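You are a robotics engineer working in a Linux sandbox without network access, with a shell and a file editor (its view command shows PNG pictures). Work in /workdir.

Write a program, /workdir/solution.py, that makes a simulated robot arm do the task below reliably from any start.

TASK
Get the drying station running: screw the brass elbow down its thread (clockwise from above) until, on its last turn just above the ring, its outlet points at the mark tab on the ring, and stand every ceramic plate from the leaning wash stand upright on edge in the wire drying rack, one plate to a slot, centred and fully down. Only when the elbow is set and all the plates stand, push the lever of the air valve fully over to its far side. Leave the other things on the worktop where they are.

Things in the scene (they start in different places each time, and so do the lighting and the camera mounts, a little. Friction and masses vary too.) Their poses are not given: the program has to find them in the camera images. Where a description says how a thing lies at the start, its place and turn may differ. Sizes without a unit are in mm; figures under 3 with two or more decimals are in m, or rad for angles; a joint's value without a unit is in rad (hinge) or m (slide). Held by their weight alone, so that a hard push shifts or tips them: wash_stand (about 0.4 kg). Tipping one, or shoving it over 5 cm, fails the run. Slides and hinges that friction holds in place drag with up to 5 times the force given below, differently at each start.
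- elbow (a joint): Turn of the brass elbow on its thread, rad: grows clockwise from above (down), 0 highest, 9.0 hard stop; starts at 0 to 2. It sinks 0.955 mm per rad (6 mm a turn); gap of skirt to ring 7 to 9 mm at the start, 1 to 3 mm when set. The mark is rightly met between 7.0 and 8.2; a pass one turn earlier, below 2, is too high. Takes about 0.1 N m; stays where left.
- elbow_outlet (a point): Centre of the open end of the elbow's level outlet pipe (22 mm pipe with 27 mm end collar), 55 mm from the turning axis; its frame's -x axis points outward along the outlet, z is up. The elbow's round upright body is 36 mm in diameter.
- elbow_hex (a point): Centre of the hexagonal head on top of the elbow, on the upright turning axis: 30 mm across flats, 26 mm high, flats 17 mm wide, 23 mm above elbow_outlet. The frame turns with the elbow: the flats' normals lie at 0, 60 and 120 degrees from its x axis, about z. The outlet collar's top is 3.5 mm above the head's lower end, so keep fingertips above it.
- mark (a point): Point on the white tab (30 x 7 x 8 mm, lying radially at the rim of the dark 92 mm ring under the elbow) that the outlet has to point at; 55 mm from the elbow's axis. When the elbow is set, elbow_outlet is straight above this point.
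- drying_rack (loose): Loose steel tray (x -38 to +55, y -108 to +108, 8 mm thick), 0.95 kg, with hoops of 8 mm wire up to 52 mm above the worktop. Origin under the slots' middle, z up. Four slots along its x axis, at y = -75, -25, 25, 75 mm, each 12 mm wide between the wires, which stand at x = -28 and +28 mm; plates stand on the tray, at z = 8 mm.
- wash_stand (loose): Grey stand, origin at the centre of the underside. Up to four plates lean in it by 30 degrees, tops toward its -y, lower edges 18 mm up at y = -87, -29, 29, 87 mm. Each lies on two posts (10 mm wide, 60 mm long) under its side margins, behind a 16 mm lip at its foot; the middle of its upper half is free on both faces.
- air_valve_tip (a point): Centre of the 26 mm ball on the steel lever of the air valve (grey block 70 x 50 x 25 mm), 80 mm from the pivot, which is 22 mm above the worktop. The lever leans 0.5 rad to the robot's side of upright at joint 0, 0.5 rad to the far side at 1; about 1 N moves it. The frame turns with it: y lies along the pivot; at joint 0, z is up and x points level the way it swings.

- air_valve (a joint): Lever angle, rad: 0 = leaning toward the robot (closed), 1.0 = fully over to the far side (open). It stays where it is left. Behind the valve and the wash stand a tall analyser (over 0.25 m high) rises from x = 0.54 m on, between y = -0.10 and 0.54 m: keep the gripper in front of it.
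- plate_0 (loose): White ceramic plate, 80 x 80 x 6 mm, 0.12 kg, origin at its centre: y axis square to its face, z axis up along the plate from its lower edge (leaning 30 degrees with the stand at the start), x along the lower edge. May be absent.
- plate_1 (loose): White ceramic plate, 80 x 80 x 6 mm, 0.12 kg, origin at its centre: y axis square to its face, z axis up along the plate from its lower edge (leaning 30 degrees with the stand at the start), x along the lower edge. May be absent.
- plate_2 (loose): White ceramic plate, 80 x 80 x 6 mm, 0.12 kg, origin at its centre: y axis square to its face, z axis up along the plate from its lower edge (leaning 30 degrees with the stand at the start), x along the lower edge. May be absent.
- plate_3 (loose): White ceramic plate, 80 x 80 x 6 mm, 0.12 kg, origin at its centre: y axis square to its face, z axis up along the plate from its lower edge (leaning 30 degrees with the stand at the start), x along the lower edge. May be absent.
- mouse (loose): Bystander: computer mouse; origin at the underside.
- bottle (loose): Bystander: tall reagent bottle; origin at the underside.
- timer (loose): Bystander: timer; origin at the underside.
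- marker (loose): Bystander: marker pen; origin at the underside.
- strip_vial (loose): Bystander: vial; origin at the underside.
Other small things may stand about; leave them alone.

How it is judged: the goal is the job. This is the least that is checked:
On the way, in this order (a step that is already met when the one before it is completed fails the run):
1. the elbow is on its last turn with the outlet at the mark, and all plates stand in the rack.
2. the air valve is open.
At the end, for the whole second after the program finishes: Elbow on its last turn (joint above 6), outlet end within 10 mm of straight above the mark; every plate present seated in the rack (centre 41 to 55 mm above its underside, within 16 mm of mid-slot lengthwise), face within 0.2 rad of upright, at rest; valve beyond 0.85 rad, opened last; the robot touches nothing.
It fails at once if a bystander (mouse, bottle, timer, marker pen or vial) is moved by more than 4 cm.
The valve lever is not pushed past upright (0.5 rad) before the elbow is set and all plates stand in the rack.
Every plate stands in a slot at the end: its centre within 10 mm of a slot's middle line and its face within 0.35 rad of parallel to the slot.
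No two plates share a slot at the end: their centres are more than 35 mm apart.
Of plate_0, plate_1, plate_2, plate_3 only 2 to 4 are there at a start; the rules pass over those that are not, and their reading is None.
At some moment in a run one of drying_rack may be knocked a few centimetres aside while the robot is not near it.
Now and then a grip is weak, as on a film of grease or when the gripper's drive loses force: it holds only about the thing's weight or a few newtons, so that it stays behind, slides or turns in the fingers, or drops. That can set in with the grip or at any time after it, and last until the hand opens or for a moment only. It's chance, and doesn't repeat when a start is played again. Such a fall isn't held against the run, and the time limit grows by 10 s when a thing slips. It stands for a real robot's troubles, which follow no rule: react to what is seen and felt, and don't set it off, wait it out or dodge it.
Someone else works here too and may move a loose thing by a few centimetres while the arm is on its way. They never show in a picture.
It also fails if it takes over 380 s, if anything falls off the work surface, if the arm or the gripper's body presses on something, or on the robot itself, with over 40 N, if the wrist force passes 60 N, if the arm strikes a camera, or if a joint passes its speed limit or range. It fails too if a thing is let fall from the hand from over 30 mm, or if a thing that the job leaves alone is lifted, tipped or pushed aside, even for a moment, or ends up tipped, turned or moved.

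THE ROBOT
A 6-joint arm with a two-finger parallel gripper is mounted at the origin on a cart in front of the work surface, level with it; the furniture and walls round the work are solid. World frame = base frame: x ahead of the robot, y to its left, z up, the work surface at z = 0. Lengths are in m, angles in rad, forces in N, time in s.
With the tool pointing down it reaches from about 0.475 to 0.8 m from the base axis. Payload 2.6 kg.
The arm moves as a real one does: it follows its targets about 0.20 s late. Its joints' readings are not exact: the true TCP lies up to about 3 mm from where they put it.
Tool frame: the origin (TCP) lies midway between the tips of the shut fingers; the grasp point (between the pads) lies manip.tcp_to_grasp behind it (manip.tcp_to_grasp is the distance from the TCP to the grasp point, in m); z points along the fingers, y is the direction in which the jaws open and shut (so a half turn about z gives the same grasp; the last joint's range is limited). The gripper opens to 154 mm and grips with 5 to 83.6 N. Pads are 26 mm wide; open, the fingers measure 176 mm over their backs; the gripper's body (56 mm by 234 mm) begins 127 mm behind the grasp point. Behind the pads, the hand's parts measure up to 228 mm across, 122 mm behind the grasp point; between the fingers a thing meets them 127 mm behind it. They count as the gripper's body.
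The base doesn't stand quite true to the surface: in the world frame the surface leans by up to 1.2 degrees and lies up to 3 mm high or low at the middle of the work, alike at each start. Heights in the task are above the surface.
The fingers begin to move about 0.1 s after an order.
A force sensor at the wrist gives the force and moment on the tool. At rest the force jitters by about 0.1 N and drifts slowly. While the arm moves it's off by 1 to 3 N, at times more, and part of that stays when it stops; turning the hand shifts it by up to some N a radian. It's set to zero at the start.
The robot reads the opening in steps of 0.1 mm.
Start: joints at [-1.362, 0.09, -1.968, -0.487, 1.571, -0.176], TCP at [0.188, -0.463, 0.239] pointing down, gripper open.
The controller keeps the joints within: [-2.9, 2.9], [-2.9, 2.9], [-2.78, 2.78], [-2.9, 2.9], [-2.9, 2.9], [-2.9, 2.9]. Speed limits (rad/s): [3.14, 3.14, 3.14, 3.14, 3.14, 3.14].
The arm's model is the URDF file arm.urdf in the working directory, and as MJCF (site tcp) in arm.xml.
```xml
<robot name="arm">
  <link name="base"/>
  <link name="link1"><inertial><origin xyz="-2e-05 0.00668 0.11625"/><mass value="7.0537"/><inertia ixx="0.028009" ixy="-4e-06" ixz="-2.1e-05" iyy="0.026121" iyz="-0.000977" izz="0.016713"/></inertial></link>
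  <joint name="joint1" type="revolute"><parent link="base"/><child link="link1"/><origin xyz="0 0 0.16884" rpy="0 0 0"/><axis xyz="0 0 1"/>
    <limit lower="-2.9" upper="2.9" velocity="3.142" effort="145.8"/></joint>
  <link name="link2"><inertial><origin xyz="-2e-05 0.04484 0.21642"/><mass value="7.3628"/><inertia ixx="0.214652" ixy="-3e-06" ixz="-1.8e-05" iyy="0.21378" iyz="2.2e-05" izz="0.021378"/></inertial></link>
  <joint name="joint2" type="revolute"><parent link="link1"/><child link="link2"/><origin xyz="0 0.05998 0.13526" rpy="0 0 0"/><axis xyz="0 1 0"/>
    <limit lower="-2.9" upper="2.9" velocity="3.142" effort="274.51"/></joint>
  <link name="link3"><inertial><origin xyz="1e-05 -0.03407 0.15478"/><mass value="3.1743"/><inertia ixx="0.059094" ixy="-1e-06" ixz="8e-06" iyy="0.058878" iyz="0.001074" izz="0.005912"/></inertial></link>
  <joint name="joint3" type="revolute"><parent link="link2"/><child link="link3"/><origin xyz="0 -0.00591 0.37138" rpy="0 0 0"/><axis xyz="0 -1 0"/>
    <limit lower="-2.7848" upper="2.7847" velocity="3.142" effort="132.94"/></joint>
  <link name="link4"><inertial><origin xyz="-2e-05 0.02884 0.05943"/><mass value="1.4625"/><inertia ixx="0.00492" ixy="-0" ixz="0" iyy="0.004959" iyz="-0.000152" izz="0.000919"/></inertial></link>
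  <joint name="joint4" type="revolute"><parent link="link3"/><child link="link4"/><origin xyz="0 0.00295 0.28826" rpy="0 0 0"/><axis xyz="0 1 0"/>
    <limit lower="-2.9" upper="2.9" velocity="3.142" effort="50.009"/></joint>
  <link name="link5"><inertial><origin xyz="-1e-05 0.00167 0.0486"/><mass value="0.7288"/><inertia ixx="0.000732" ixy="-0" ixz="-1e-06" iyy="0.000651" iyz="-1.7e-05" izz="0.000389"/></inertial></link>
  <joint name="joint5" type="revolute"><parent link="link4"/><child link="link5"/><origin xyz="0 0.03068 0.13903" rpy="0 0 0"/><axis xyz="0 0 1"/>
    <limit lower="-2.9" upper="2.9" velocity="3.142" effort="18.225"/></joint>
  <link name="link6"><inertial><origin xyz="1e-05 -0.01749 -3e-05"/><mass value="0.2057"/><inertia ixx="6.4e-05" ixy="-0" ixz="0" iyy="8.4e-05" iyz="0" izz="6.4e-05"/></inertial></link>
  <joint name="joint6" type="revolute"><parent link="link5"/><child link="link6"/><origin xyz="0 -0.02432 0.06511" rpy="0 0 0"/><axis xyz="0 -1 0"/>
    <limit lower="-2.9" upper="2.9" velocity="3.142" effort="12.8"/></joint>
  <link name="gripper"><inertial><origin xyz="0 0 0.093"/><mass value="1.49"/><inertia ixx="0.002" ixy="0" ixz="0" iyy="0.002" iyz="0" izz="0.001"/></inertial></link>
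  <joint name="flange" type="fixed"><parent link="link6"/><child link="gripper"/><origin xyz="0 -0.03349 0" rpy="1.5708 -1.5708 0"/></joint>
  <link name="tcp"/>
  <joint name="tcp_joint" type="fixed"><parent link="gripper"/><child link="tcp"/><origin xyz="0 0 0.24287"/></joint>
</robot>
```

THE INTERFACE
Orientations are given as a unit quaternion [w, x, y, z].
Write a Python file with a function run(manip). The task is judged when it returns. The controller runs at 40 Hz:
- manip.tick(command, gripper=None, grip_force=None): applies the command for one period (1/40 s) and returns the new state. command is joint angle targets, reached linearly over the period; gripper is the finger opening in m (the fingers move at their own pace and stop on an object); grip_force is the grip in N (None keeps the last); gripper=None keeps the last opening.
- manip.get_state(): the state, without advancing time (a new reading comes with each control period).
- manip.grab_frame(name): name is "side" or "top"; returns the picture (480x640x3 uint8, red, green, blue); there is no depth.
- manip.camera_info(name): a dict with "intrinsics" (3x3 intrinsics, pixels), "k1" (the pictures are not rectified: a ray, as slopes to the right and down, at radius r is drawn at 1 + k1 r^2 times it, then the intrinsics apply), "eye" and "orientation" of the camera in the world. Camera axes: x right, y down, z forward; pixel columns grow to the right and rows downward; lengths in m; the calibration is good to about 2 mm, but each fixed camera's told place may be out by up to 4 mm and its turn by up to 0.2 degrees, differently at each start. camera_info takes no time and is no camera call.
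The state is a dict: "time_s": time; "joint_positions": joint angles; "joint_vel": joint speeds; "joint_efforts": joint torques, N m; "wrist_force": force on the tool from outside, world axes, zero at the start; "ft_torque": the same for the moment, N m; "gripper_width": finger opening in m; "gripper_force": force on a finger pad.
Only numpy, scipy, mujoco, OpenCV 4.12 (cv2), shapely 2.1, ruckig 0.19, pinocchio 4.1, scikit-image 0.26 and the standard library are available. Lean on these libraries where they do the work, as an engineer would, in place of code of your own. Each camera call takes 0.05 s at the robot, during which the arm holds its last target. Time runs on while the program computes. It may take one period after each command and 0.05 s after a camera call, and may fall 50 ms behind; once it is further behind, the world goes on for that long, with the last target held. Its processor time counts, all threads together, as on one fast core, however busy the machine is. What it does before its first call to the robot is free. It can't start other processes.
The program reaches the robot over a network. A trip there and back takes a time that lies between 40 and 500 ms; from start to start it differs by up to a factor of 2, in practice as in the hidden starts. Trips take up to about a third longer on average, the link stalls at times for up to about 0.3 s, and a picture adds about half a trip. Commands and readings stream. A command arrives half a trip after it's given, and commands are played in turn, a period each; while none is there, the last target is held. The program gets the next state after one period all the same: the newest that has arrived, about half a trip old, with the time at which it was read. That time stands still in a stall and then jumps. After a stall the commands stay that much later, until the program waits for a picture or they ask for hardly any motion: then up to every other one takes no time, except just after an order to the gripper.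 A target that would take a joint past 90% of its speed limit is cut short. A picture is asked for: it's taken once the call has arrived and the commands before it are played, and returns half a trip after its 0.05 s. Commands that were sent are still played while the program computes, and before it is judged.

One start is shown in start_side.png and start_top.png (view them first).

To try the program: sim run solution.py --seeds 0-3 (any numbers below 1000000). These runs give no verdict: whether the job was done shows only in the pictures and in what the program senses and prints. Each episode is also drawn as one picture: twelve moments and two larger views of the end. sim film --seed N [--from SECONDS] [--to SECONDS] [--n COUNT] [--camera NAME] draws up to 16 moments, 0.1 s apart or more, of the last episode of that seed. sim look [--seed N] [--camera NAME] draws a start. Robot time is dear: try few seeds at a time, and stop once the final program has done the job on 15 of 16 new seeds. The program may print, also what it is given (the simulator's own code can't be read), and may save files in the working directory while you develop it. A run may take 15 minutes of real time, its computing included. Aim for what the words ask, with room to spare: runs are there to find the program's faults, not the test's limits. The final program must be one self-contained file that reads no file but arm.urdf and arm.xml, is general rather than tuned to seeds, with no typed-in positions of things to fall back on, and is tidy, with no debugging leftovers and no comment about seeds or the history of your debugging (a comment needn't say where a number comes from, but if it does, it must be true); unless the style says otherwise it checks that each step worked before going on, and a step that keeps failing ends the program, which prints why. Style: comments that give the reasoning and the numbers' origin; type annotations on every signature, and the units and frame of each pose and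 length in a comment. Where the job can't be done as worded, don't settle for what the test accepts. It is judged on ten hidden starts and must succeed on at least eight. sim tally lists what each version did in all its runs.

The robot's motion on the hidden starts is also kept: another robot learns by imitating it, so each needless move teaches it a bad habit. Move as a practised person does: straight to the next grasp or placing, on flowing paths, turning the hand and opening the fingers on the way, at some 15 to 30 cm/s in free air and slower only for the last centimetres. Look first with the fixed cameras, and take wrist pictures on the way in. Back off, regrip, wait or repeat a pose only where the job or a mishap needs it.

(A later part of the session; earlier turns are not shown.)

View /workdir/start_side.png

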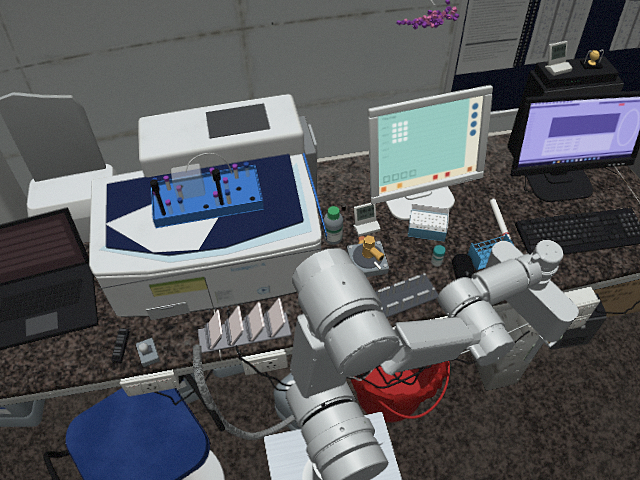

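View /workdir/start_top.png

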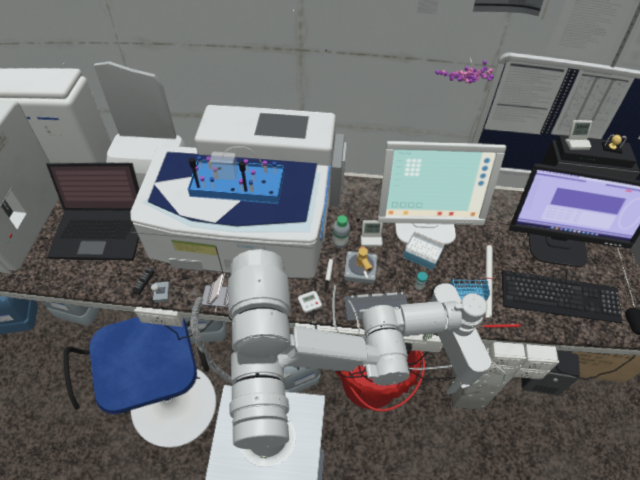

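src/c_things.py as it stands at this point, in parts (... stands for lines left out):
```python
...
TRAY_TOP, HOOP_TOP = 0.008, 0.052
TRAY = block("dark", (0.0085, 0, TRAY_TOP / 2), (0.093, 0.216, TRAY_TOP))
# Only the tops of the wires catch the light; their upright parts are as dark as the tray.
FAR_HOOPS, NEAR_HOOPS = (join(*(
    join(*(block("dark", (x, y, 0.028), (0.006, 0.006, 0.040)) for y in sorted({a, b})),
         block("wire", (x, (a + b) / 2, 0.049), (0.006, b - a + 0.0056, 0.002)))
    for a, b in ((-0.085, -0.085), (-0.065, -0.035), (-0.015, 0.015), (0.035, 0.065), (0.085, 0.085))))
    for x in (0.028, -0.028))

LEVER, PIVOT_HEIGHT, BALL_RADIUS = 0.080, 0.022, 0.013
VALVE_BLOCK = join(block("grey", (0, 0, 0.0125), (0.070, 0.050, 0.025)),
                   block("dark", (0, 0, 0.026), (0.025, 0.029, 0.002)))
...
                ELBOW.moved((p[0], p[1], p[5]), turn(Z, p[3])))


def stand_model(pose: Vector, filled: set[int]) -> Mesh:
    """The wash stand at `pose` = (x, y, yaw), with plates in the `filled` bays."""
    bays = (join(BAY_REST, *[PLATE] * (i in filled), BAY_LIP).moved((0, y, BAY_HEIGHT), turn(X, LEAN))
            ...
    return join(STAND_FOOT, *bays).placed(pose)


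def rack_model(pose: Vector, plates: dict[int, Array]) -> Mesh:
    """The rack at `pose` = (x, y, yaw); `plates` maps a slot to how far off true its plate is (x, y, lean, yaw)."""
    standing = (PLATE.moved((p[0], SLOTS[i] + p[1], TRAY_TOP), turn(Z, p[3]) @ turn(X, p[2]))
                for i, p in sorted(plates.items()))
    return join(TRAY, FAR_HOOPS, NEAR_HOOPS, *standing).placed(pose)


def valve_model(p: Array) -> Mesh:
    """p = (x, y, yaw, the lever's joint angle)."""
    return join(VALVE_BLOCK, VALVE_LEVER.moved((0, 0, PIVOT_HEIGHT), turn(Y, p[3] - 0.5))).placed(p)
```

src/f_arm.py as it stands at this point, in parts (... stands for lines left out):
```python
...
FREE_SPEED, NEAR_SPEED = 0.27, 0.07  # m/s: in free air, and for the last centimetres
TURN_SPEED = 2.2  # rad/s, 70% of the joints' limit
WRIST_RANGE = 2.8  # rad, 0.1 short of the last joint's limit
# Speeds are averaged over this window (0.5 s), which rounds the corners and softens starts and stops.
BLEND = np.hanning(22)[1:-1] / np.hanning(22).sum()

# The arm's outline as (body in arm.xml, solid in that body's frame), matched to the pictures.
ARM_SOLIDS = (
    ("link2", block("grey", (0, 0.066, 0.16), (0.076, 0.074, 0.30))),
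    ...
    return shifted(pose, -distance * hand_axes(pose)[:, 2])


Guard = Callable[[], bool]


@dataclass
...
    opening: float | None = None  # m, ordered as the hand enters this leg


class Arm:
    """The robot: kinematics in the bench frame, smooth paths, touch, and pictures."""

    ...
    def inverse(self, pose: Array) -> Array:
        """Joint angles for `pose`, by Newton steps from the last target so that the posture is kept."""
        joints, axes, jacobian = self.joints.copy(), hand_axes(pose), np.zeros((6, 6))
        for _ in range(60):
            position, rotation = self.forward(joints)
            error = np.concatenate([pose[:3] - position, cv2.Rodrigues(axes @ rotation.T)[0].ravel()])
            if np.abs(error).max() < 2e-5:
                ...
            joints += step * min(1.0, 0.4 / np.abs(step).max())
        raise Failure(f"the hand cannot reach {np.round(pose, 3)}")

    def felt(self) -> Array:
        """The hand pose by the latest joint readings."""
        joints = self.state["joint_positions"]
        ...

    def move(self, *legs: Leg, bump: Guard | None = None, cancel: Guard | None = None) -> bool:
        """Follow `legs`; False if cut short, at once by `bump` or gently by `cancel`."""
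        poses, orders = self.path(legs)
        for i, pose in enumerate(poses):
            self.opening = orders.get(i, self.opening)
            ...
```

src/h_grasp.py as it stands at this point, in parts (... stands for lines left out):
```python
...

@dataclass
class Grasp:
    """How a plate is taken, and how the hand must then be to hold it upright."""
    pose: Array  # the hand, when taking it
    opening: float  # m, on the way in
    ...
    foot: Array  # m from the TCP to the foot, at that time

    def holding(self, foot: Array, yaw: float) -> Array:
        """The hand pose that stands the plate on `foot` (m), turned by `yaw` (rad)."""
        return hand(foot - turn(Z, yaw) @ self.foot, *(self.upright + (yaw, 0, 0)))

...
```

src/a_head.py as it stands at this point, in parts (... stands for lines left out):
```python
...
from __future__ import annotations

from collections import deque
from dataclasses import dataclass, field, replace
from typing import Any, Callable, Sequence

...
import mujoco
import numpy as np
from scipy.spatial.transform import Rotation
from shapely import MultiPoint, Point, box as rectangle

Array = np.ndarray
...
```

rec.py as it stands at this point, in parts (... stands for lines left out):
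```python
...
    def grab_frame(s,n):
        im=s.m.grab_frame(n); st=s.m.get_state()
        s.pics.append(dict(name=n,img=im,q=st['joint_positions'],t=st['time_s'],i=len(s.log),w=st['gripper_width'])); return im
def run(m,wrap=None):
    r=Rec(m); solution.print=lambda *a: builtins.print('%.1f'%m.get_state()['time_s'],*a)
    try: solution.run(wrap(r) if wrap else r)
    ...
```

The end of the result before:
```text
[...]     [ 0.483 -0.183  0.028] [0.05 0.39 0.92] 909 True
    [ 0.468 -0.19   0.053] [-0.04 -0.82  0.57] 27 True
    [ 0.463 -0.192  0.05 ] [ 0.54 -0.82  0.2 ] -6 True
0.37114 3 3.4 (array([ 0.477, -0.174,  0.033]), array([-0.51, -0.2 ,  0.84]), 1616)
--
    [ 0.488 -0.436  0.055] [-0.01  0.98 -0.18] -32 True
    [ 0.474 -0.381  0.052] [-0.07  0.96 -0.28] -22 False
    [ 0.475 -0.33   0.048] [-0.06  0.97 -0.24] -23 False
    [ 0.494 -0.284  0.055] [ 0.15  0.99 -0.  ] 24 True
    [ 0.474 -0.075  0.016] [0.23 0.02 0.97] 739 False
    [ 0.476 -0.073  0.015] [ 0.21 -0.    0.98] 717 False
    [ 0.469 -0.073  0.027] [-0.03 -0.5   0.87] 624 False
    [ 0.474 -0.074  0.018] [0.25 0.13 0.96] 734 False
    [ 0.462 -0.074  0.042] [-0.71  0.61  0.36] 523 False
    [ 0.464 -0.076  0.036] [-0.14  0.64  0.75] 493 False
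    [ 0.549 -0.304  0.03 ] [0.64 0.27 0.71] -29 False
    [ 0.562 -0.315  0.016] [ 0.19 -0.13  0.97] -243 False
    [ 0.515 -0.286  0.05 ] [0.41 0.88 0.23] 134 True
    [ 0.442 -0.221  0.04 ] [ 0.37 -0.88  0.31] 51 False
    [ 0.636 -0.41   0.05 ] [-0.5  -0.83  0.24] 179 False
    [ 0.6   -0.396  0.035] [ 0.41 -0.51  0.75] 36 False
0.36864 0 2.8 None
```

```bash
cd /workdir; python - <<'E'
from ed import *
f='e_find.py'
rep(f,"STRAY_EVIDENCE = 200.0\n","")
rep(f,"DEBUG = False\n","")
rep(f,"GOOD_LIKENESS = 0.7  # true fits reach about 0.9\n","GOOD_LIKENESS = 0.7  # true fits reach about 0.9\nSTRAY_EVIDENCE = 100.0  # a plate gains 100 (edge on) to 2500 (flat)\n")
sub(f,"        if DEBUG:","        if weight > best","")
rep(f,"    return np.mean(np.abs(patch.image.mean(2) - drawn)[inside] < 35) > 0.8","    # Seen edge on, a plate is all rim, where drawing and picture never quite agree.\n    return np.mean(np.abs(patch.image.mean(2) - drawn)[inside] < 35) > (0.8 if inside.sum() > 150 else 0.6)")
sub(f,"def refit_racked","def plate_mesh",'''def refit_racked(view: View, rack: Array, plates: dict[int, Array], slot: int) -> Array:
    """How far off true the plate in `slot` stands (see `racked_plate`); a knock can slide it far."""
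    def model(p: Array) -> Mesh:
        return rack_model(rack, {**plates, slot: p})

    trials = [np.array([x, *plates[slot][1:]]) for x in np.arange(-0.028, 0.029, 0.007)]
    focus = join(*(racked_plate(slot, p) for p in trials)).placed(rack)
    patch = Patch(view, focus)
    patch.adapt(model(plates[slot]))
    best = min(trials, key=lambda p: patch.cost(model(p)))
    return fit([view], model, best, (0.0015, 0.001, 0.015, 0.03), 5, focus)[0]


''')
rep(f,'''    if likeness < GOOD_LIKENESS:
        raise Failure("the wash stand is not to be seen")
    return pose, fillings[best]''','''    if likeness < GOOD_LIKENESS or not fillings[best]:
        raise Failure("the wash stand and its plates are not to be seen")
    return pose, fillings[best]''')
f='c_things.py'
sub(f,"def rack_model","def valve_model",'''def racked_plate(slot: int, off: Array) -> Mesh:
    """A plate in `slot`, in the rack's frame, that is off true by `off` = (x m, y m, lean rad, yaw rad)."""
    return PLATE.moved((off[0], SLOTS[slot] + off[1], TRAY_TOP), turn(Z, off[3]) @ turn(X, off[2]))


def rack_model(pose: Vector, plates: dict[int, Array]) -> Mesh:
    """The rack at `pose` = (x, y, yaw); `plates` maps each filled slot to how far off true its plate is."""
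    return join(TRAY, HOOPS, *(racked_plate(*item) for item in sorted(plates.items()))).placed(pose)


''')
sub(f,"FAR_HOOPS, NEAR","LEVER, PIVOT",'''HOOPS = join(*(
    join(*(block("dark", (x, y, 0.028), (0.006, 0.006, 0.040)) for y in sorted({a, b})),
         block("wire", (x, (a + b) / 2, 0.049), (0.006, b - a + 0.0056, 0.002)))
    for x in (0.028, -0.028)
    for a, b in ((-0.085, -0.085), (-0.065, -0.035), (-0.015, 0.015), (0.035, 0.065), (0.085, 0.085))))

''')
rep(f,'''def stand_model''','''def within(pose: Vector, point: Vector) -> Array:
    """The bench `point` (m) as (x, y) in the frame of a thing at `pose` = (x, y, yaw)."""
    return turn(Z, -pose[2])[:2, :2] @ np.subtract(point[:2], pose[:2])


def on_bench(pose: Vector, point: Vector) -> Array:
    """The `point` (m) of a thing at `pose` = (x, y, yaw), in the bench frame."""
    return turn(Z, pose[2]) @ point + (pose[0], pose[1], 0.0)


def stand_model''')
f='f_arm.py'
rep(f,'''Guard = Callable[[], bool]
''','''def clear_of_analyser(pose: Array, margin: float = 0.008) -> bool:
    """Whether the gripper's body and the wrist keep `margin` (m) from the analyser, at whatever height."""
    corners = HAND_CORNERS @ hand_axes(pose).T + pose[:3]
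    return MultiPoint(corners[:, :2]).convex_hull.distance(ANALYSER) > margin


def leaned_clear(pose: Array) -> Array:
    """`pose`, with its jaws along y, leaned back towards the robot as far as the analyser demands."""
    for lean in np.arange(0.0, 0.41, 0.04):
        leaned = pose - (0, 0, 0, 0, 0, lean)
        if clear_of_analyser(leaned):
            return leaned
    raise Failure("the analyser leaves no room for the hand")


Guard = Callable[[], bool]
''')
rep(f,'''class Arm:''','''def routed(start: Array, legs: Sequence[Leg]) -> list[Leg]:
    """`legs` from the hand pose `start`, with a way round the analyser's corner wherever they would cut it."""
    corner = np.array([*ANALYSER.bounds[:2], CARRY_HEIGHT])
    near, wide = hand(corner + (-0.05, -0.145, 0), 0.0), hand(corner + (-0.09, -0.19, 0), 0.0)
    route = []
    for leg in legs:
        # At the wide point the hand has room to take on or shed any turn.
        arriving, leaving = (np.concatenate([wide[:3], pose[3:]]) for pose in (start, leg.goal))
        for detour in ([], [near], [wide], [wide, leaving], [arriving, wide]):
            points = [start, *detour, leg.goal]
            if all(clear_of_analyser(pose, 0.004) for a, b in zip(points, points[1:])
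                   for pose in np.linspace(a, b, 3 + int(np.linalg.norm((b - a) * (1, 1, 0, .15, .15, .15)) / 0.03))[1:]):
                break
        else:
            raise Failure("there is no clear way past the analyser")
        route += [replace(leg, goal=point) for point in points[1:]]
        start = leg.goal
    return route


class Arm:''')
rep(f,"# Speeds are averaged","CARRY_HEIGHT = 0.175  # m, TCP: a plate in hand clears those in the rack by 34 mm, and the elbow\n# Speeds are averaged")
rep(f,"# The arm's outline as",'''# The gripper's body (by the task's sizes) and the wrist behind it; tool frame, m.
BODY_CENTRE, BODY_SIZE = np.array([0, 0, -0.188]), np.array([0.056, 0.234, 0.10])
HAND_CORNERS = np.concatenate([BOX_CORNERS * BODY_SIZE + BODY_CENTRE, BOX_CORNERS * (0.06, 0.06, 0.07) - 0.275 * Z])
# The arm's outline as''')
rep(f,"poses, orders = self.path(legs)","poses, orders = self.path(routed(self.pose, legs))")
rep(f,"        for _ in range(60):\n            position, rot","        joints[5] -= pose[3] - self.pose[3]  # or a large turn might be made the wrong way round\n        for _ in range(60):\n            position, rot")
rep(f,'''    def felt(self)''','''    def at_ease(self, pose: Array) -> bool:
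        """Whether the arm reaches `pose` in its usual posture, without folding up on itself or the worktop."""
        try:
            joints = self.inverse(pose)
        except Failure:
            return False
        self.forward(joints)
        return (-2.62 < joints[2] < -0.3 and abs(joints[3]) < 2.1 and 0.3 < joints[4] < 2.84
                and abs(joints[5]) < WRIST_RANGE and self.data.xpos[4:, 2].min() > 0.10)

    def felt(self)''')
f='g_elbow.py'
sub(f,"def clear_of_analyser","class Elbow","")
sub(f,"            legs = [Leg(shifted(goal, 0.055","        arm.hold(0.6, lambda: arm.arrived","""            arm.move(*way_out, Leg(shifted(goal, 0.055 * Z), opening=HEX_OPENING),
                     Leg(shifted(goal, 0.025 * Z), 0.12), Leg(goal, 0.05))
""")
sub(f,"    def porch","    def screw","")
sub(f,"    def exit_legs",None,"\n")
rep(f,"def reach(self, yaw: float)","def reach(self, yaw: float, way_out: Sequence[Leg])")
rep(f,'''at `yaw`; if they are round it already, just turn back."""''','''at `yaw` (rad), by `way_out` unless they are round it already."""''')
rep(f,"def stroke(self, grip: float)","def stroke(self, grip: float, way_out: Sequence[Leg])")
rep(f,"self.reach(yaw)","self.reach(yaw, way_out)")
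rep(f,"ending with the fingers open;","ending with the fingers opening;")
rep(f,"        self.arm.await_release(HEX_FLATS + 0.002)\n","")
E
cat > src/h_grasp.py <<'E'
# ---------------------------------------------------------------------------------------------
# Grasps on a plate. A plate's pose is its centre (m) and its axes: along the lower edge, square
# to the face, and up the plate.
# ---------------------------------------------------------------------------------------------

PAD_WIDTH, FINGER_THICKNESS = 0.026, 0.011
GRIP_DEPTH = 0.027  # m from the top edge to the fingertips: the whole pad is on the plate


@dataclass
class Grasp:
    """How a plate is taken, and how the hand must then be to hold it upright."""
    pose: Array  # the hand, when taking it
    opening: float  # m, on the way in
    thickness: float  # m, between the fingers
    upright: Array  # the hand's (yaw, roll, pitch), rad, when the plate stands along x
    foot: Array  # m from the TCP to the middle of the lower edge, at that time
    slot: int | None = None  # where it has to go, if not every slot leaves room for the hand

    @property
    def by_edges(self) -> bool:
        """Whether the plate is held across its width rather than by its faces."""
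        return self.thickness > PLATE_THICKNESS

    def holding(self, foot: Array, yaw: float) -> Array:
        """The hand pose that stands the plate on `foot` (m), turned by `yaw` (rad)."""
        return hand(foot - turn(Z, yaw) @ self.foot, *(self.upright + (yaw, 0, 0)))


def angles_of(axes: Array) -> Array:
    """(yaw, roll, pitch), rad, of a hand with the tool's `axes`."""
    return Rotation.from_matrix(axes @ FINGERS_DOWN).as_euler("ZXY")


def face_grasp(centre: Array, axes: Array, opening: float = 0.050) -> Grasp:
    """Pinch the faces from beyond the top edge, with the fingers `opening` (m) apart on the way in."""
    square = hand(centre + (PLATE_SIZE / 2 - GRIP_DEPTH) * axes[:, 2], *angles_of(axes @ FINGERS_DOWN))
    pose = leaned_clear(square)
    return Grasp(pose, opening, PLATE_THICKNESS, (pose - square)[3:], (GRIP_DEPTH - PLATE_SIZE) * Z)


def edge_grasps(centre: Array, axes: Array, slant: float) -> list[Grasp]:
    """Grasps across the side edges of a plate that lies face up, the hand slanted towards its top edge.

    Slanted by `slant` (rad) now, the hand need only tip by 90 degrees less that to stand the plate
    up. There are four, since the hand and the standing plate can each be half a turn round.
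    """
    back = np.array([0.0, np.cos(slant), np.sin(slant)])  # from the fingertips to the wrist; plate's frame
    # The pads' lower corners reach to 1 mm above the plate's underside, halfway to its top edge.
    tcp = np.array([0.0, -0.002, 0.020]) + PAD_WIDTH / 2 * np.cross(back, X) * (1, -1, -1) * -1
    grasps = []
    for jaws in (X, -X):
        tool = np.column_stack([np.cross(jaws, -back), jaws, -back])
        pose = hand(centre + axes @ tcp, *angles_of(axes @ tool))
        grasps += [Grasp(pose, PLATE_SIZE + 0.018, PLATE_SIZE, angles_of(way @ tool), -way @ (tcp + PLATE_SIZE / 2 * Z))
                   for way in (turn(Z, np.pi), np.eye(3))]
    return grasps


def surface_points(mesh: Mesh) -> Array:
    """Points (m) spread over the faces of `mesh`."""
    u, v = (grid.reshape(-1, 1) for grid in np.meshgrid(np.linspace(0, 1, 9), np.linspace(0, 1, 9)))
    blend = np.hstack([(1 - u) * (1 - v), u * (1 - v), u * v, (1 - u) * v])
    return np.unique(np.round((blend @ mesh.quads).reshape(-1, 3) / 0.003), axis=0) * 0.003


def clutter_points(view: View, scene: Mesh, centre: Array) -> Array:
    """Points (m) on bright things near `centre` that are not in `scene`, taken to be about 15 mm high."""
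    grey = unexplained(view, scene).image.mean(2)
    bright = (grey > 2.2 * np.median(grey[view.camera.outline(block("dark", centre, (0.2, 0.2, 0))) > 0])) & view.free
    bright = cv2.morphologyEx(bright.astype(np.uint8), cv2.MORPH_OPEN, np.ones((3, 3), np.uint8))  # not the cables
    x, y = np.meshgrid(*[np.arange(-0.1, 0.1, 0.003)] * 2)
    points = np.stack([x + centre[0], y + centre[1], np.full_like(x, 0.015)], -1)
    return points[cv2.remap(bright, view.camera.project(points).astype(np.float32), None, cv2.INTER_NEAREST) > 0]


def room_for_hand(pose: Array, opening: float, points: Array) -> float:
    """The least distance (m) from `points` to the hand at `pose` with its fingers `opening` (m) apart."""
    axes = hand_axes(pose)
    # The things whose places are not known all stand lower than this, near the stand and the rack.
    if not clear_of_analyser(pose) or (HAND_CORNERS @ axes[2] + pose[2]).min() < 0.075:
        return 0.0
    local = (points - pose[:3]) @ axes
    local[:, 1] = np.abs(local[:, 1])  # one finger stands for both
    finger = (np.array([0, (opening + FINGER_THICKNESS) / 2, -0.07]), np.array([PAD_WIDTH, FINGER_THICKNESS, 0.14]))
    return min(np.linalg.norm(np.maximum(np.abs(local - middle) - size / 2, 0), axis=1).min()
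               for middle, size in (finger, (BODY_CENTRE, BODY_SIZE + 0.016)))


def lowest_fingertip(grasp: Grasp) -> float:
    """The height (m) of the open fingers' lowest corner."""
    return grasp.pose[2] - np.abs(hand_axes(grasp.pose)[2, :2]) @ (PAD_WIDTH / 2, grasp.opening / 2 + FINGER_THICKNESS)


def candidate_grasps(centre: Array, axes: Array) -> list[tuple[float, Grasp]]:
    """Every grasp worth trying on a plate that lies anyhow, each with a merit worth about so many m of room."""
    found = []
    for quarter in range(8):  # a square plate looks the same in eight attitudes
        turned = axes @ turn(Z, np.pi * (quarter // 4)) @ turn(Y, np.pi / 2 * quarter)
        if turned[2, 2] > 0.6 and turned[0, 0] > 0.0:  # this edge is up, and the wrist need not turn far
            with suppress(Failure):
                found += [(0.01 * turned[2, 2] + 0.1 * opening, face_grasp(centre, turned, opening))
                          for opening in (0.044, 0.030)]
        if turned[2, 1] > 0.6:  # this face is up
            for slant in (0.25, 0.45, 0.65):
                found += [(0.003 * slant, grasp) for grasp in edge_grasps(centre, turned, slant)
                          if hand_axes(grasp.pose)[2, 2] < -0.7]
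    # On a plate that lies on the worktop, not quite level, a fingertip would be in the worktop.
    sunk = [max(0.0, 0.001 - lowest_fingertip(grasp)) for _, grasp in found]
    return [(merit - depth, replace(grasp, pose=shifted(grasp.pose, depth * Z)))
            for (merit, grasp), depth in zip(found, sunk) if depth < 0.003]


E
python - <<'E'
from ed import *
rep('h_grasp.py',"PAD_WIDTH / 2 * np.cross(back, X) * (1, -1, -1) * -1","PAD_WIDTH / 2 * np.array([0.0, np.sin(slant), -np.cos(slant)])")
rep('a_head.py',"from dataclasses import dataclass, field, replace","from contextlib import suppress\nfrom copy import deepcopy\nfrom dataclasses import dataclass, replace")
rep('a_head.py',"MultiPoint, Point, box","MultiPoint, box")
E
cat > src/i_job.py <<'E'
# ---------------------------------------------------------------------------------------------
# The job
# ---------------------------------------------------------------------------------------------

# The arm is stiff (15 N/mm) and hears of a touch 0.4 s late. So a plate is carried firmly but put
# down in a light grip, in which it slides up if it meets the tray or a wire. Held by its edges it
# rests on the pads' corners only, and needs more.
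FACE_GRIP, EDGE_GRIP = 25.0, 45.0
LIGHT_GRIP, LIGHT_EDGE_GRIP = 6.0, 9.0
OVER_PLATES = CARRY_HEIGHT - TRAY_TOP - (PLATE_SIZE - GRIP_DEPTH)  # m from the tray to a carried plate
PRESS = 0.004  # m that the hand goes on after the plate should be down, to be sure that it is
OFF_CENTRE = 0.010  # m along its slot, of the 16 mm allowed, beyond which a plate is put right
MISHAPS = 10  # after so many, the program gives up


class Station:
    """What is known about the worktop, and the steps of the job."""

    def __init__(self, arm: Arm) -> None:
        self.arm = arm
        top, side = arm.look("top"), arm.look("side")
        # Each camera is out by some mm. Both see the valve: moving each by half their disagreement
        # makes them agree, and takes out part of the error.
        by_top, by_side = find_valve(top), find_valve(side)
        half = (by_side - by_top)[:2] / 2
        top.camera.eye[:2] += half
        side.camera.eye[:2] -= half
        self.valve = (by_top + by_side) / 2  # as in `valve_model`
        self.elbow = Elbow(arm, find_elbow(top))
        self.stand, self.bays = find_stand(side)  # (x, y, yaw), and the bays with a plate
        self.rack: Array | None = None  # (x, y, yaw); the arm hides it at the start
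        self.racked: dict[int, Array] = {}  # as in `rack_model`
        self.unchecked: set[int] = set()  # slots whose plate has not been seen since it was put there
        self.strays = 0  # plates that are neither in the stand nor in the rack
        self.lost_at = 0.0  # y (m) of the hand when it last lost a plate
        # m that things by the stand lie farther out than they look, as the first plate racked shows.
        self.depth_error: float | None = None
        self.way_out: list[Leg] = []  # out of the last step; it is run into the next move
        self.mishaps = 0

    def work(self) -> None:
        """Do whatever is still wanting, mishaps first, and open the valve once nothing is."""
        self.set_elbow()
        while True:
            crooked = [slot for slot, off in self.racked.items() if abs(off[0]) > OFF_CENTRE]
            if self.strays:
                self.recover_stray()
            elif self.elbow.off_mark():
                self.mishap(f"the outlet is {self.elbow.to_go:.2f} rad from the mark")
                self.set_elbow()
            elif crooked:
                self.mishap("a plate stands off centre in its slot")
                self.centre_plate(crooked[0])
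            elif self.bays:
                self.move_plate()
            elif self.inspect():
                break
        offsets = ", ".join(f"{off[0] * 1000:+.0f}" for off in self.racked.values())
        print(f"The outlet is {self.elbow.to_go:+.2f} rad from the mark; the plates stand {offsets} mm from mid-slot.")
        self.open_valve()

    def mishap(self, what: str) -> None:
        """Report something that went wrong, and give up if too much has."""
        self.mishaps += 1
        if self.mishaps > MISHAPS:
            raise Failure(f"too many mishaps, the last being that {what}")
        print(f"Mishap: {what}.")

    # Getting about

    def go(self, *legs: Leg, cancel: Guard | None = None) -> bool:
        """Leave the last place and follow `legs`, in one motion; False if cancelled."""
        legs, self.way_out = (*self.way_out, *legs), []
        return self.arm.move(*legs, cancel=cancel)

    def way_end(self) -> Array:
        """The hand pose at the end of the way out."""
        return self.way_out[-1].goal if self.way_out else self.arm.pose

    def rise(self) -> None:
        """Make the way out end at carrying height, with the hand not tipped far."""
        if self.way_end()[2] < CARRY_HEIGHT - 0.02:
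            self.way_out.append(Leg(shifted(self.way_end(), (CARRY_HEIGHT - self.way_end()[2]) * Z), 0.2))
        if abs(self.way_end()[5]) > 0.8:  # turned while tipped, the wrist would sweep half the worktop
            self.way_out.append(Leg(hand(self.way_end()[:3], self.way_end()[3])))

    def clear_view(self, mesh: Mesh, *names: str) -> list[View]:
        """Step aside, no further than needed, and take pictures in which the arm does not hide `mesh`."""
        self.rise()
        # Along the worktop's front, where the hand clears the analyser and all that stands about.
        poses = [hand((0.47, y, CARRY_HEIGHT + 0.02), 0.0) for y in np.arange(-0.60, 0.56, 0.05)]
        self.go(Leg(max(poses, key=lambda pose: min(
            0.97, *(self.arm.would_see(name, pose, mesh) for name in names)) - 0.1 * abs(pose[1] - self.way_end()[1]))))
        self.arm.hold(0.6, lambda: self.arm.arrived(0.01))
        return [self.arm.look(name) for name in names]

    # Keeping track of things

    def stand_mesh(self, pose: Array) -> Mesh:
        """The stand with its plates, at `pose` (x, y, yaw)."""
        return stand_model(pose, self.bays)

    def rack_mesh(self, pose: Array) -> Mesh:
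        """The rack with its plates, at `pose` (x, y, yaw)."""
        return rack_model(pose, self.racked)

    def scene(self) -> Mesh:
        """All the things whose places are known."""
        return join(elbow_model(self.elbow.params()), valve_model(self.valve),
                    self.stand_mesh(self.stand), self.rack_mesh(self.rack))

    def see_stand(self, view: View) -> bool:
        """Update the stand and its plates from the side camera's `view`; False if it does not show well."""
        pose, likeness = follow(view, self.stand_mesh, self.stand, 0.008)
        if likeness < GOOD_LIKENESS or view.share_seen(self.stand_mesh(pose)) < 0.45:
            return False
        self.stand = pose
        if not self.strays:  # one lying askew in a bay must not pass for one that leans there properly
            self.bays = filled_bays(view, pose, self.bays)
        return True

    def see_rack(self, view: View) -> bool:
        """Update the rack and its plates from the top camera's `view`; False if it does not show well."""
        if not self.elbow.confirmed:
            self.elbow.check(view)
        if self.rack is None:
            pose, likeness = locate(view, self.rack_mesh, BESIDE_ANALYSER, YAWS)
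        else:
            pose, likeness = follow(view, self.rack_mesh, self.rack, 0.002)
        if view.share_seen(self.rack_mesh(pose)) < 0.6 or likeness < 0.55:
            return False
        knocked = self.rack is not None and np.linalg.norm((pose - self.rack)[:2]) > 0.004
        for slot in sorted(self.racked if knocked else self.unchecked):
            self.racked[slot] = refit_racked(view, pose, self.racked, slot)
            others = {s: off for s, off in self.racked.items() if s != slot}
            if evidence(view, rack_model(pose, others), racked_plate(slot, self.racked[slot]).placed(pose)) < 10:
                self.mishap("a plate is missing from its slot")
                self.racked, self.strays, self.lost_at = others, self.strays + 1, pose[1]
        if self.racked and (knocked or likeness < GOOD_LIKENESS):
            pose, likeness = fit([view], self.rack_mesh, pose, POSE_STEPS)
        if likeness < GOOD_LIKENESS and not self.strays:
            return False
        if knocked:
            print(f"The rack has moved by {np.linalg.norm((pose - self.rack)[:2]) * 1000:.0f} mm.")
        if self.depth_error is None and self.racked:
            undisturbed = not knocked and self.mishaps == 0
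            self.depth_error = float(np.clip(self.racked[max(self.racked)][0], -0.008, 0.008)) if undisturbed else 0.0
        self.rack, self.unchecked = pose, set()
        return True

    def find_stand_again(self) -> None:
        """Step aside for a full view of the stand."""
        if not self.see_stand(*self.clear_view(self.stand_mesh(self.stand), "side")):
            raise Failure("the wash stand is not to be seen")

    def find_rack_again(self) -> None:
        """Step aside for a full view of the rack."""
        where = slab(BESIDE_ANALYSER) if self.rack is None else self.rack_mesh(self.rack)
        if not self.see_rack(*self.clear_view(where, "top")):
            raise Failure("the drying rack is not to be seen")

    def find_outlet_again(self) -> None:
        """Step aside for a full view of the elbow."""
        sweep = rod("brass", (*self.elbow.axis, 0.03), (*self.elbow.axis, 0.1), 0.06)
        if not self.elbow.check(*self.clear_view(sweep, "top")):
            raise Failure("the elbow's outlet is not to be seen")

    # The elbow

    def set_elbow(self) -> None:
        """Screw the elbow to the mark. The arm hides it meanwhile, so a later picture confirms it."""
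        arm, elbow, grip = self.arm, self.elbow, HEX_GRIP
        self.rise()
        while elbow.off_mark():
            held = elbow.stroke(grip, self.way_out)
            self.align_cameras()
            if held and not elbow.off_mark():
                self.see_stand(arm.look("side"))  # while the fingers open
            arm.await_release(HEX_FLATS + 0.002)
            self.way_out = [Leg(shifted(arm.pose, 0.05 * Z), 0.15)]
            if not held:
                self.mishap("the elbow's head slipped or bound in the fingers")
                self.find_outlet_again()
                grip = HEX_STRONG_GRIP

    def align_cameras(self) -> None:
        """Shift the cameras, and all seen with them, so that the elbow shows where it was felt.

        This takes out the errors of cameras and joint readings together, close to the rack, whose
        slots leave only 3 mm to each side of a plate.
        """
        error = self.elbow.axis - self.elbow.seen[:2]
        for camera in self.arm.cameras.values():
            camera.eye[:2] += error
        for pose in (self.elbow.seen, self.valve, self.stand, *([] if self.rack is None else [self.rack])):
            pose[:2] += error

    # The plates

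    def bay_plate(self, bay: int) -> tuple[Array, Array]:
        """Centre (m) and axes of a plate that leans properly in `bay`."""
        axes = turn(Z, self.stand[2]) @ turn(X, LEAN)
        return on_bench(self.stand, (0, BAYS[bay], BAY_HEIGHT)) + PLATE_SIZE / 2 * axes[:, 2], axes

    def slot_foot(self, slot: int, along: float = 0.0) -> Array:
        """The point (m) on the tray in the middle of `slot`, or `along` (m) it from there."""
        return on_bench(self.rack, (along, SLOTS[slot], TRAY_TOP))

    def free_slots(self) -> list[int]:
        """The free slots, best first: clear of the analyser, and near, as the arm hides less of the rack there."""
        free = set(range(len(SLOTS))) - set(self.racked)
        return sorted(free, key=lambda s: (not clear_of_analyser(hand(self.slot_foot(s), self.rack[2])), -s))

    def take(self, grasp: Grasp, *approach: Leg) -> bool:
        """Move in along `approach` and grip; False, with the fingers open, if that fails."""
        arm, grip = self.arm, EDGE_GRIP if grasp.by_edges else FACE_GRIP
        if not arm.move(*approach, bump=arm.pushed(-hand_axes(grasp.pose)[:, 2], 7.0)):
            self.mishap("the fingers met something on the way to a plate")
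            return False
        arm.order_fingers(0.0, grip)
        self.see_rack(arm.look("top"))  # while the fingers close
        arm.await_grip()
        if abs(arm.width - grasp.thickness) < 0.003 and arm.hold(0.3, lambda: arm.state["gripper_force"] > 0.7 * grip):
            return True
        self.mishap(f"the fingers hold {arm.width * 1000:.1f} mm with {arm.state['gripper_force']:.0f} N")
        arm.order_fingers(grasp.opening)
        arm.await_release(grasp.thickness)
        return False

    def move_plate(self) -> None:
        """Take a plate from the stand to the rack."""
        arm = self.arm
        bay = min(self.bays)  # plates lean towards the lower bays, so this one has none in its way
        grasp = face_grasp(*self.bay_plate(bay))
        hover = backed(grasp.pose, 0.06)
        self.go(Leg(shifted(hover, (0, -0.05, 0.04)), opening=grasp.opening), Leg(hover, 0.2))
        if not unmoved(arm.look("side"), self.stand_mesh, self.stand, 0.005):
            self.mishap("the wash stand is not where it was")
            self.find_stand_again()
            return
        taken = self.take(grasp, Leg(backed(grasp.pose, 0.04), 0.12), Leg(grasp.pose, NEAR_SPEED))
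        self.way_out = self.lift_out(grasp)
        if taken:
            self.bays.discard(bay)
            self.put(replace(grasp, foot=grasp.foot + (self.depth_error or 0.0) * X))
        else:  # it may have been disturbed, so it is looked for afresh
            self.bays.discard(bay)
            self.strays, self.lost_at = self.strays + 1, grasp.pose[1]

    def lift_out(self, grasp: Grasp) -> list[Leg]:
        """Draw the plate out along its face, until it is clear of the stand's posts."""
        # The shoulder is slow to break loose from its friction, which bends the first few cm of the
        # path some 3 mm towards the stand's lip; so the aim is that much the other way.
        aside = 0.003 * hand_axes(grasp.pose)[:, 1]
        return [Leg(shifted(backed(grasp.pose, 0.01), aside), 0.05), Leg(backed(grasp.pose, 0.10), 0.22)]

    def put(self, grasp: Grasp) -> None:
        """Stand the plate in hand in the rack, or count it as a stray if it is lost on the way."""
        arm = self.arm

        def lost() -> bool:
            return arm.width < grasp.thickness - 0.003

        def above(slot: int, height: float) -> Array:
            pose = grasp.holding(self.slot_foot(slot) + height * Z, self.rack[2])
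            # Leaned away from the analyser, the plate lands on a corner and the tray squares it in the fingers.
            return pose if grasp.by_edges else leaned_clear(pose)

        if self.rack is None:
            self.find_rack_again()
        aside, just_seen = 0.0, False  # m across the slot, tried after the plate has met a wire
        while not lost():
            slot = self.free_slots()[0] if grasp.slot is None else grasp.slot
            hover = above(slot if grasp.by_edges else max(slot, 1), OVER_PLATES)  # over slot 0 the arm hides the rack
            tipping = [Leg(hand(hover[:3], hover[3]))] if grasp.by_edges else []
            if not self.go(*tipping, Leg(hover), cancel=lost):
                break
            if not just_seen and not unmoved(arm.look("top"), self.rack_mesh, self.rack, 0.0025):
                self.mishap("the rack is not where it was")
            elif lost():
                break
            else:
                goal = shifted(above(slot, -PRESS), turn(Z, self.rack[2]) @ Y * aside)
                if self.lower(grasp, goal, lost):
                    self.release(grasp, slot)
                    return
                if lost():
                    break
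                self.mishap("the plate met a wire of the rack")
                grasp, aside = self.after_bump(grasp, goal, aside)
            self.find_rack_again()
            just_seen = True
        self.mishap("the plate slipped out of the fingers")
        self.strays, self.lost_at = self.strays + 1, arm.felt()[1]

    def lower(self, grasp: Grasp, goal: Array, lost: Guard) -> bool:
        """Lower the plate into the slot until the hand is at `goal`; False if it lands on a wire or is `lost`."""
        arm = self.arm
        pressed, arm.grip = arm.pushed(Z, 4.5), LIGHT_EDGE_GRIP if grasp.by_edges else LIGHT_GRIP

        def on_wire() -> bool:  # lower down, it is rubbing in the slot or has hung low and met the tray
            return pressed() and arm.felt()[2] > goal[2] + 0.036

        legs = (Leg(shifted(goal, (OVER_PLATES - 0.01) * Z), 0.15), Leg(shifted(goal, 0.065 * Z), 0.15),
                Leg(goal, NEAR_SPEED / 2 if grasp.by_edges else NEAR_SPEED))
        if not arm.move(*legs, bump=lambda: lost() or on_wire()):
            return False
        arm.hold(0.8, lambda: arm.felt()[2] < goal[2] + PRESS + 0.002)
        return not lost()

    def after_bump(self, grasp: Grasp, goal: Array, aside: float) -> tuple[Grasp, float]:
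        """The grasp after the plate has slid up in it, and the next offset to try across the slot (m)."""
        arm, lowest = self.arm, self.arm.felt()
        for _ in range(24):  # the arm's overshoot shows only now
            arm.send(arm.pose)
            lowest = min(lowest, arm.felt(), key=lambda pose: pose[2])
        arm.grip = EDGE_GRIP if grasp.by_edges else FACE_GRIP
        slid = np.clip(HOOP_TOP - TRAY_TOP - (lowest[2] - goal[2] - PRESS), 0.0, 0.03)
        # A wire's round shoulder pushes the hand towards the slot. Lacking that hint, try each side.
        pushed = (lowest - goal)[:3] @ turn(Z, self.rack[2]) @ Y
        aside = aside + 0.003 * np.sign(pushed) if abs(pushed) > 0.002 else (-aside if aside > 0 else 0.004 - aside)
        return replace(grasp, foot=grasp.foot + slid * Z), aside

    def release(self, grasp: Grasp, slot: int) -> None:
        """Let go of the plate in `slot`."""
        arm = self.arm
        arm.order_fingers(grasp.thickness + 0.022)
        self.racked[slot] = np.zeros(4)
        self.unchecked.add(slot)
        self.see_stand(arm.look("side"))  # while the fingers open
        arm.await_release(grasp.thickness)
        self.way_out = [Leg(shifted(arm.pose, 0.065 * Z), 0.2)]
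        if grasp.by_edges:
            self.rise()

    def centre_plate(self, slot: int) -> None:
        """Slide the plate in `slot` to the middle."""
        along = self.racked[slot][0]
        grasp = face_grasp(self.slot_foot(slot, along) + PLATE_SIZE / 2 * Z, turn(Z, self.rack[2]), 0.036)
        self.go(Leg(shifted(grasp.pose, 0.07 * Z), opening=grasp.opening))
        if not self.take(grasp, Leg(shifted(grasp.pose, 0.04 * Z), 0.12), Leg(grasp.pose, 0.04)):
            self.find_rack_again()
            return
        goal = leaned_clear(grasp.holding(self.slot_foot(slot), self.rack[2]))
        self.arm.move(Leg(shifted(grasp.pose, 0.008 * Z), 0.04), Leg(shifted(goal, 0.008 * Z), 0.04))
        self.arm.grip = LIGHT_GRIP
        self.arm.move(Leg(shifted(goal, -PRESS * Z), 0.04))
        self.release(grasp, slot)

    # Plates that have gone astray

    def support(self, place: Array, axes: Array) -> float:
        """The height (m) on which a plate over `place` (m), with `axes`, most likely rests."""
        if (np.abs(within(self.stand, place)) < (0.045, 0.13)).all():
            return BAY_HEIGHT - PLATE_THICKNESS / 2 * np.sin(LEAN)
        if (np.abs(within(self.rack, place)) < (0.045, 0.095)).all():
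            return HOOP_TOP if abs(axes[2, 1]) > 0.9 else TRAY_TOP
        return 0.0

    def stray_by_stand(self) -> tuple[View, tuple[Array, Array] | None]:
        """Look for a stray plate on and round the stand; returns the view too."""
        region = (0.41, 0.53, self.stand[1] - 0.16, self.stand[1] + 0.14)
        view, = self.clear_view(slab(region), "side")
        self.see_stand(view)
        nests = [self.bay_plate(bay) for bay in range(len(BAYS)) if bay not in self.bays]
        return view, find_stray([view], self.scene(), [region], nests, self.support)

    def stray_by_rack(self) -> tuple[View, tuple[Array, Array] | None]:
        """Look for a stray plate between the stand and the rack, and on the rack; returns the side view too."""
        gap, own = (0.41, 0.54, self.rack[1] + 0.1, self.stand[1] - 0.13), around(self.rack, 0.11)
        top, side = self.clear_view(join(slab(gap), slab(own)), "top", "side")
        self.see_rack(top)
        # The cameras were made to agree at the valve; over here the rack does that better.
        side = replace(side, camera=deepcopy(side.camera))
        side.camera.eye[:2] += (self.rack - fit([side], self.rack_mesh, self.rack, (0.001, 0.001, 0), 20)[0])[:2]
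        nests = [(self.slot_foot(slot, along), turn(Z, self.rack[2]))
                 for slot in self.free_slots() for along in (-0.02, 0.0, 0.02)]
        return side, find_stray([side, top], self.scene(), [gap, own], nests, self.support)

    def choose_grasp(self, centre: Array, axes: Array, view: View) -> Grasp:
        """The grasp on a stray plate that leaves the hand most room, when taking it and in the rack."""
        points = np.concatenate([surface_points(self.scene()),
                                 clutter_points(view, join(self.scene(), plate_mesh(centre, axes)), centre)])
        choices = []
        for merit, grasp in candidate_grasps(centre, axes):
            room = min(0.006, room_for_hand(grasp.pose, grasp.opening, points))
            if room < 0.001 or not self.arm.at_ease(grasp.pose):
                continue
            if not grasp.by_edges:
                choices.append((merit + room, grasp))
                continue
            for slot in self.free_slots():
                end = grasp.holding(self.slot_foot(slot), self.rack[2])
                if room_for_hand(end, grasp.thickness + 0.022, points) > 0.003 and self.arm.at_ease(end):
                    choices.append((merit + room - 0.0003 * abs(end[3] - grasp.pose[3]), replace(grasp, slot=slot)))
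                    break
        if not choices:
            raise Failure("a fallen plate lies where the fingers cannot get at it")
        return max(choices, key=lambda choice: choice[0])[1]

    def recover_stray(self) -> None:
        """Find a plate that was lost, and take it to the rack from wherever it lies."""
        searches = [self.stray_by_stand, self.stray_by_rack]
        for look_there in searches if self.lost_at > self.stand[1] - 0.15 else reversed(searches):
            view, found = look_there()
            if found is not None:
                break
        else:
            raise Failure("a lost plate is nowhere to be seen; it may have bounced off the worktop")
        centre, axes = found
        print(f"Found a stray plate at {np.round(centre, 3)}, {np.arccos(abs(axes[2, 1])):.2f} rad from flat.")
        if abs(axes[2, 1]) > np.cos(0.08):  # flat, as far as the cameras can tell
            axes = Rotation.align_vectors(np.sign(axes[2, 1]) * Z, axes[:, 1])[0].as_matrix() @ axes
            centre = resting(centre, axes, self.support(centre, axes))
        along, across = within(self.rack, centre)
        for slot in self.free_slots():
            if abs(across - SLOTS[slot]) < 0.007 and abs(along) < 0.02 and centre[2] < 0.052 \
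                    and abs(axes[:, 1] @ turn(Z, self.rack[2]) @ Y) > np.cos(0.2):  # it fell into a slot
                self.racked[slot], self.strays = np.array([along, 0, 0, 0]), self.strays - 1
                self.unchecked.add(slot)
                return
        grasp = self.choose_grasp(centre, axes, view)
        hover = backed(grasp.pose, 0.07)
        self.go(Leg(shifted(hover, max(CARRY_HEIGHT - hover[2], 0.02) * Z), opening=grasp.opening), Leg(hover, 0.15))
        # Slowly, since a fingertip may meet the worktop or something the plate leans on.
        taken = self.take(grasp, Leg(backed(grasp.pose, 0.03), NEAR_SPEED), Leg(grasp.pose, 0.012 if grasp.by_edges else 0.025))
        self.way_out = [] if grasp.by_edges else self.lift_out(grasp)
        self.rise()
        if taken:
            self.strays -= 1
            self.put(grasp)

    # The valve

    def behind_ball(self, angle: float, gap: float = 0.0) -> Array:
        """The shut fingers `gap` (m) short of the ball at the lever's `angle` (rad), tips 9 mm below its centre."""
        centre = on_bench(self.valve, turn(Y, angle - 0.5) @ Z * LEVER + PIVOT_HEIGHT * Z) + (self.depth_error or 0.0) * X
        return leaned_clear(hand(centre - (BALL_RADIUS + PAD_WIDTH / 2 + gap, 0, 0.009), 0.0))

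    def go_to_valve(self) -> None:
        """Bring the shut fingers down on the robot's side of the ball."""
        start = self.behind_ball(self.valve[3], 0.02)
        self.go(Leg(shifted(start, (0, -0.06, 0.05)), opening=0.002), Leg(start, 0.2))

    def inspect(self) -> bool:
        """Go to the valve, from where the rest is in view; True if the elbow is set and all plates stand."""
        self.go_to_valve()
        view = self.arm.look("top")
        self.unchecked, self.elbow.confirmed = set(self.racked), False
        if not self.see_rack(view):
            raise Failure("the drying rack is not to be seen")
        if not self.elbow.confirmed and not self.elbow.off_mark():
            raise Failure("the elbow's outlet is not to be seen")
        if self.elbow.confirmed and not self.strays and all(abs(off[0]) <= OFF_CENTRE for off in self.racked.values()):
            return True
        self.rise()
        return False

    def push_lever(self) -> bool:
        """Push the lever over and back off; True if its stop was felt where it should be."""
        arm, stop = self.arm, self.behind_ball(1.0)
        firm, hard = arm.pushed(-X, 9.0), arm.pushed(-X, 22.0)  # the lever itself takes up to 5 N

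        def at_stop() -> bool:
            return hard() or (firm() and arm.felt()[0] > stop[0] - 0.012)

        arc = [Leg(self.behind_ball(angle), 0.09) for angle in (0.0, 0.25, 0.5, 0.7, 0.88) if angle > self.valve[3] - 0.1]
        # The last centimetre is crept: each mm that the news of the stop comes late adds some 6 N.
        stopped = not arm.move(*arc, Leg(self.behind_ball(1.0, -0.011), 0.008), bump=at_stop)
        short = stop[0] - arm.felt()[0]
        arm.move(Leg(shifted(arm.pose, (-0.03, 0, 0.01)), 0.12))
        print(f"The lever's stop was {'felt' if stopped else 'not felt by'} {-short * 1000:+.0f} mm from where expected.")
        return stopped and short < 0.007

    def open_valve(self) -> None:
        """Push the lever fully over; if its stop was not felt, look where it is and push again."""
        while not self.push_lever():
            self.mishap("the lever's stop was not felt where it should be")
            trials = [np.array([*self.valve[:3], angle]) for angle in np.arange(0.0, 1.01, 0.1)]
            meshes = [valve_model(p) for p in trials]
            view, = self.clear_view(join(*meshes), "side")
            self.valve = fit([view], valve_model, trials[np.argmin(mismatch(view, meshes))], (0.001, 0.001, 0, 0.02))[0]
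            if self.valve[3] > 0.93:
                break
            self.go_to_valve()
        self.arm.hold(0.6, self.arm.arrived)


def run(manip: Any) -> None:
    """Do the job, or print why it cannot be done."""
    try:
        Station(Arm(manip)).work()
        print("Done: the elbow is set, the plates stand in the rack and the valve is open.")
    except Failure as failure:
        print(f"Stopped: {failure}.")
E
python - <<'E'
from ed import *
rep('g_elbow.py','''    def grip_pose(self''','''    def off_mark(self) -> bool:
        """Whether there is turning left to do, as far as is known."""
        return not self.confirmed and abs(self.to_go) > 0.02

    def grip_pose(self''')
rep('e_find.py','''def mismatch''','''def slab(region: Vector) -> Mesh:
    """The worktop in a search `region`."""
    return block("granite", (np.mean(region[:2]), np.mean(region[2:]), 0.0), (np.ptp(region[:2]), np.ptp(region[2:]), 0.002))


def mismatch''')
rep('e_find.py','''def filled_bays''','''def follow(view: View, model: Callable[[Array], Mesh], pose: Array, reach: float) -> tuple[Array, float]:
    """Pose and likeness of a thing last seen at `pose`; if it has left that by `reach` (m) it is searched for."""
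    near = fit([view], model, pose, POSE_STEPS, 5)
    if near[1] > 0.8 and np.linalg.norm((near[0] - pose)[:2]) < reach:
        return near
    return max(near, locate(view, model, around(pose, 0.08), pose[2] + YAWS[1:-1]), key=lambda found: found[1])


def unmoved(view: View, model: Callable[[Array], Mesh], pose: Array, tolerance: float) -> bool:
    """Whether the part of a thing that shows, if any to speak of, is within `tolerance` (m) of `pose`."""
    if view.share_seen(model(pose)) < 0.15:
        return True
    seen, likeness = fit([view], model, pose, (0.001, 0.001, 0), 4)
    return likeness > GOOD_LIKENESS and np.linalg.norm(seen - pose) < tolerance


def filled_bays''')
s=open('rec.py').read()
s=s.replace("def run(m,wrap=None):",'''def spy(name,fmt):
    f=getattr(solution,name)
    def g(*a,**k):
        r=f(*a,**k); solution.print('   ',name,fmt(a,r)); return r
    setattr(solution,name,g)
def mm(x): return np.round(np.asarray(x)*1e3,1)
if not hasattr(solution,'spied'):
    solution.spied=1
    spy('follow',lambda a,r:(a[0].camera.name,round(r[1],2),mm(r[0]-a[2]).tolist()))
    spy('evidence',lambda a,r:round(r)) if 0 else None
    spy('refit_racked',lambda a,r:(a[3],mm(r).tolist()))
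    spy('unmoved',lambda a,r:(a[0].camera.name,bool(r),round(a[0].share_seen(a[1](a[2])),2)))
def run(m,wrap=None):''')
open('rec.py','w').write(s)
s=open('drop.py').read()
open('drop.py','w').write('''# development: lets go of one plate during the carry, to try the recovery
import sys; sys.path.insert(0,'/workdir'); sys.dont_write_bytecode=True
import numpy as np, rec, solution as S, os, json
def run(m):
    rng=np.random.default_rng(); cfg=json.load(open('/workdir/drop.json'))
    put=S.Station.put; count=[0]; which=rng.integers(1,3); cg=S.Station.choose_grasp
    def myput(st,g):
        count[0]+=1
        if count[0]!=which: return put(st,g)
        a=st.arm; n=[0]; when=rng.integers(*cfg); tick=a.manip.tick
        def t(q,gr,f):
            n[0]+=1
            return tick(q,0.012 if when<=n[0]<when+12 else gr,f)
        a.manip.tick=t; S.print('drop at',when); put(st,g); a.manip.tick=tick
    def mycg(*a):
        g=cg(*a); S.print('grasp',g.pose.round(3),g.opening,g.upright.round(2),g.slot); return g
    S.Station.put=myput; S.Station.choose_grasp=mycg
    rec.run(m)
''')
E
sh build.sh; echo '[95,112]' > drop.json; sim run drop.py --seeds 14,0,13 | cut -c1-200 | grep -vE "drawn|follow|unmoved.*True"
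```

```text
seed 14: ran (37.2 s, 3.69 s of it while the program computed)
  peaks (forces smoothed over 0.04 s; joint_speed as a share of its limit): {'wrist_N': 25.34, 'joint_speed': 0.7}; upsets: ['drying_rack knocked at 24.5 s']
  printed:
    19.5 drop at 105
    23.4 Mishap: the plate slipped out of the fingers.
    28.0 The rack has moved by 49 mm.
    35.8 Stopped: a lost plate is nowhere to be seen; it may have bounced off the worktop.
    data/run_0.36864.pkl
seed 0: ran (50.62 s, 5.78 s of it while the program computed)
  peaks (forces smoothed over 0.04 s; joint_speed as a share of its limit): {'wrist_N': 26.15, 'joint_speed': 0.72}
  printed:
    18.5 drop at 97
    22.1 Mishap: the plate slipped out of the fingers.
    29.2 Found a stray plate at [ 0.51  -0.222  0.048], 1.47 rad from flat.
    29.2 Mishap: a plate stands off centre in its slot.
    34.6     refit_racked (3, [-28.0, 0.0, -0.0, -0.0])
    34.6 Mishap: a plate is missing from its slot.
    41.7     refit_racked (3, [5.5, -0.2, 9.3, 9.0])
    49.2 Stopped: a lost plate is nowhere to be seen; it may have bounced off the worktop.
    data/run_0.40180.pkl
seed 13: ran (36.63 s, 4.0 s of it while the program computed)
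  peaks (forces smoothed over 0.04 s; joint_speed as a share of its limit): {'wrist_N': 22.4, 'joint_speed': 0.7}; upsets: ['drying_rack was moved 32 mm at 1.9 s']
  printed:
    19.1 drop at 100
    22.9 Mishap: the plate slipped out of the fingers.
    35.3 Stopped: a lost plate is nowhere to be seen; it may have bounced off the worktop.
    data/run_0.37415.pkl
3 run
```

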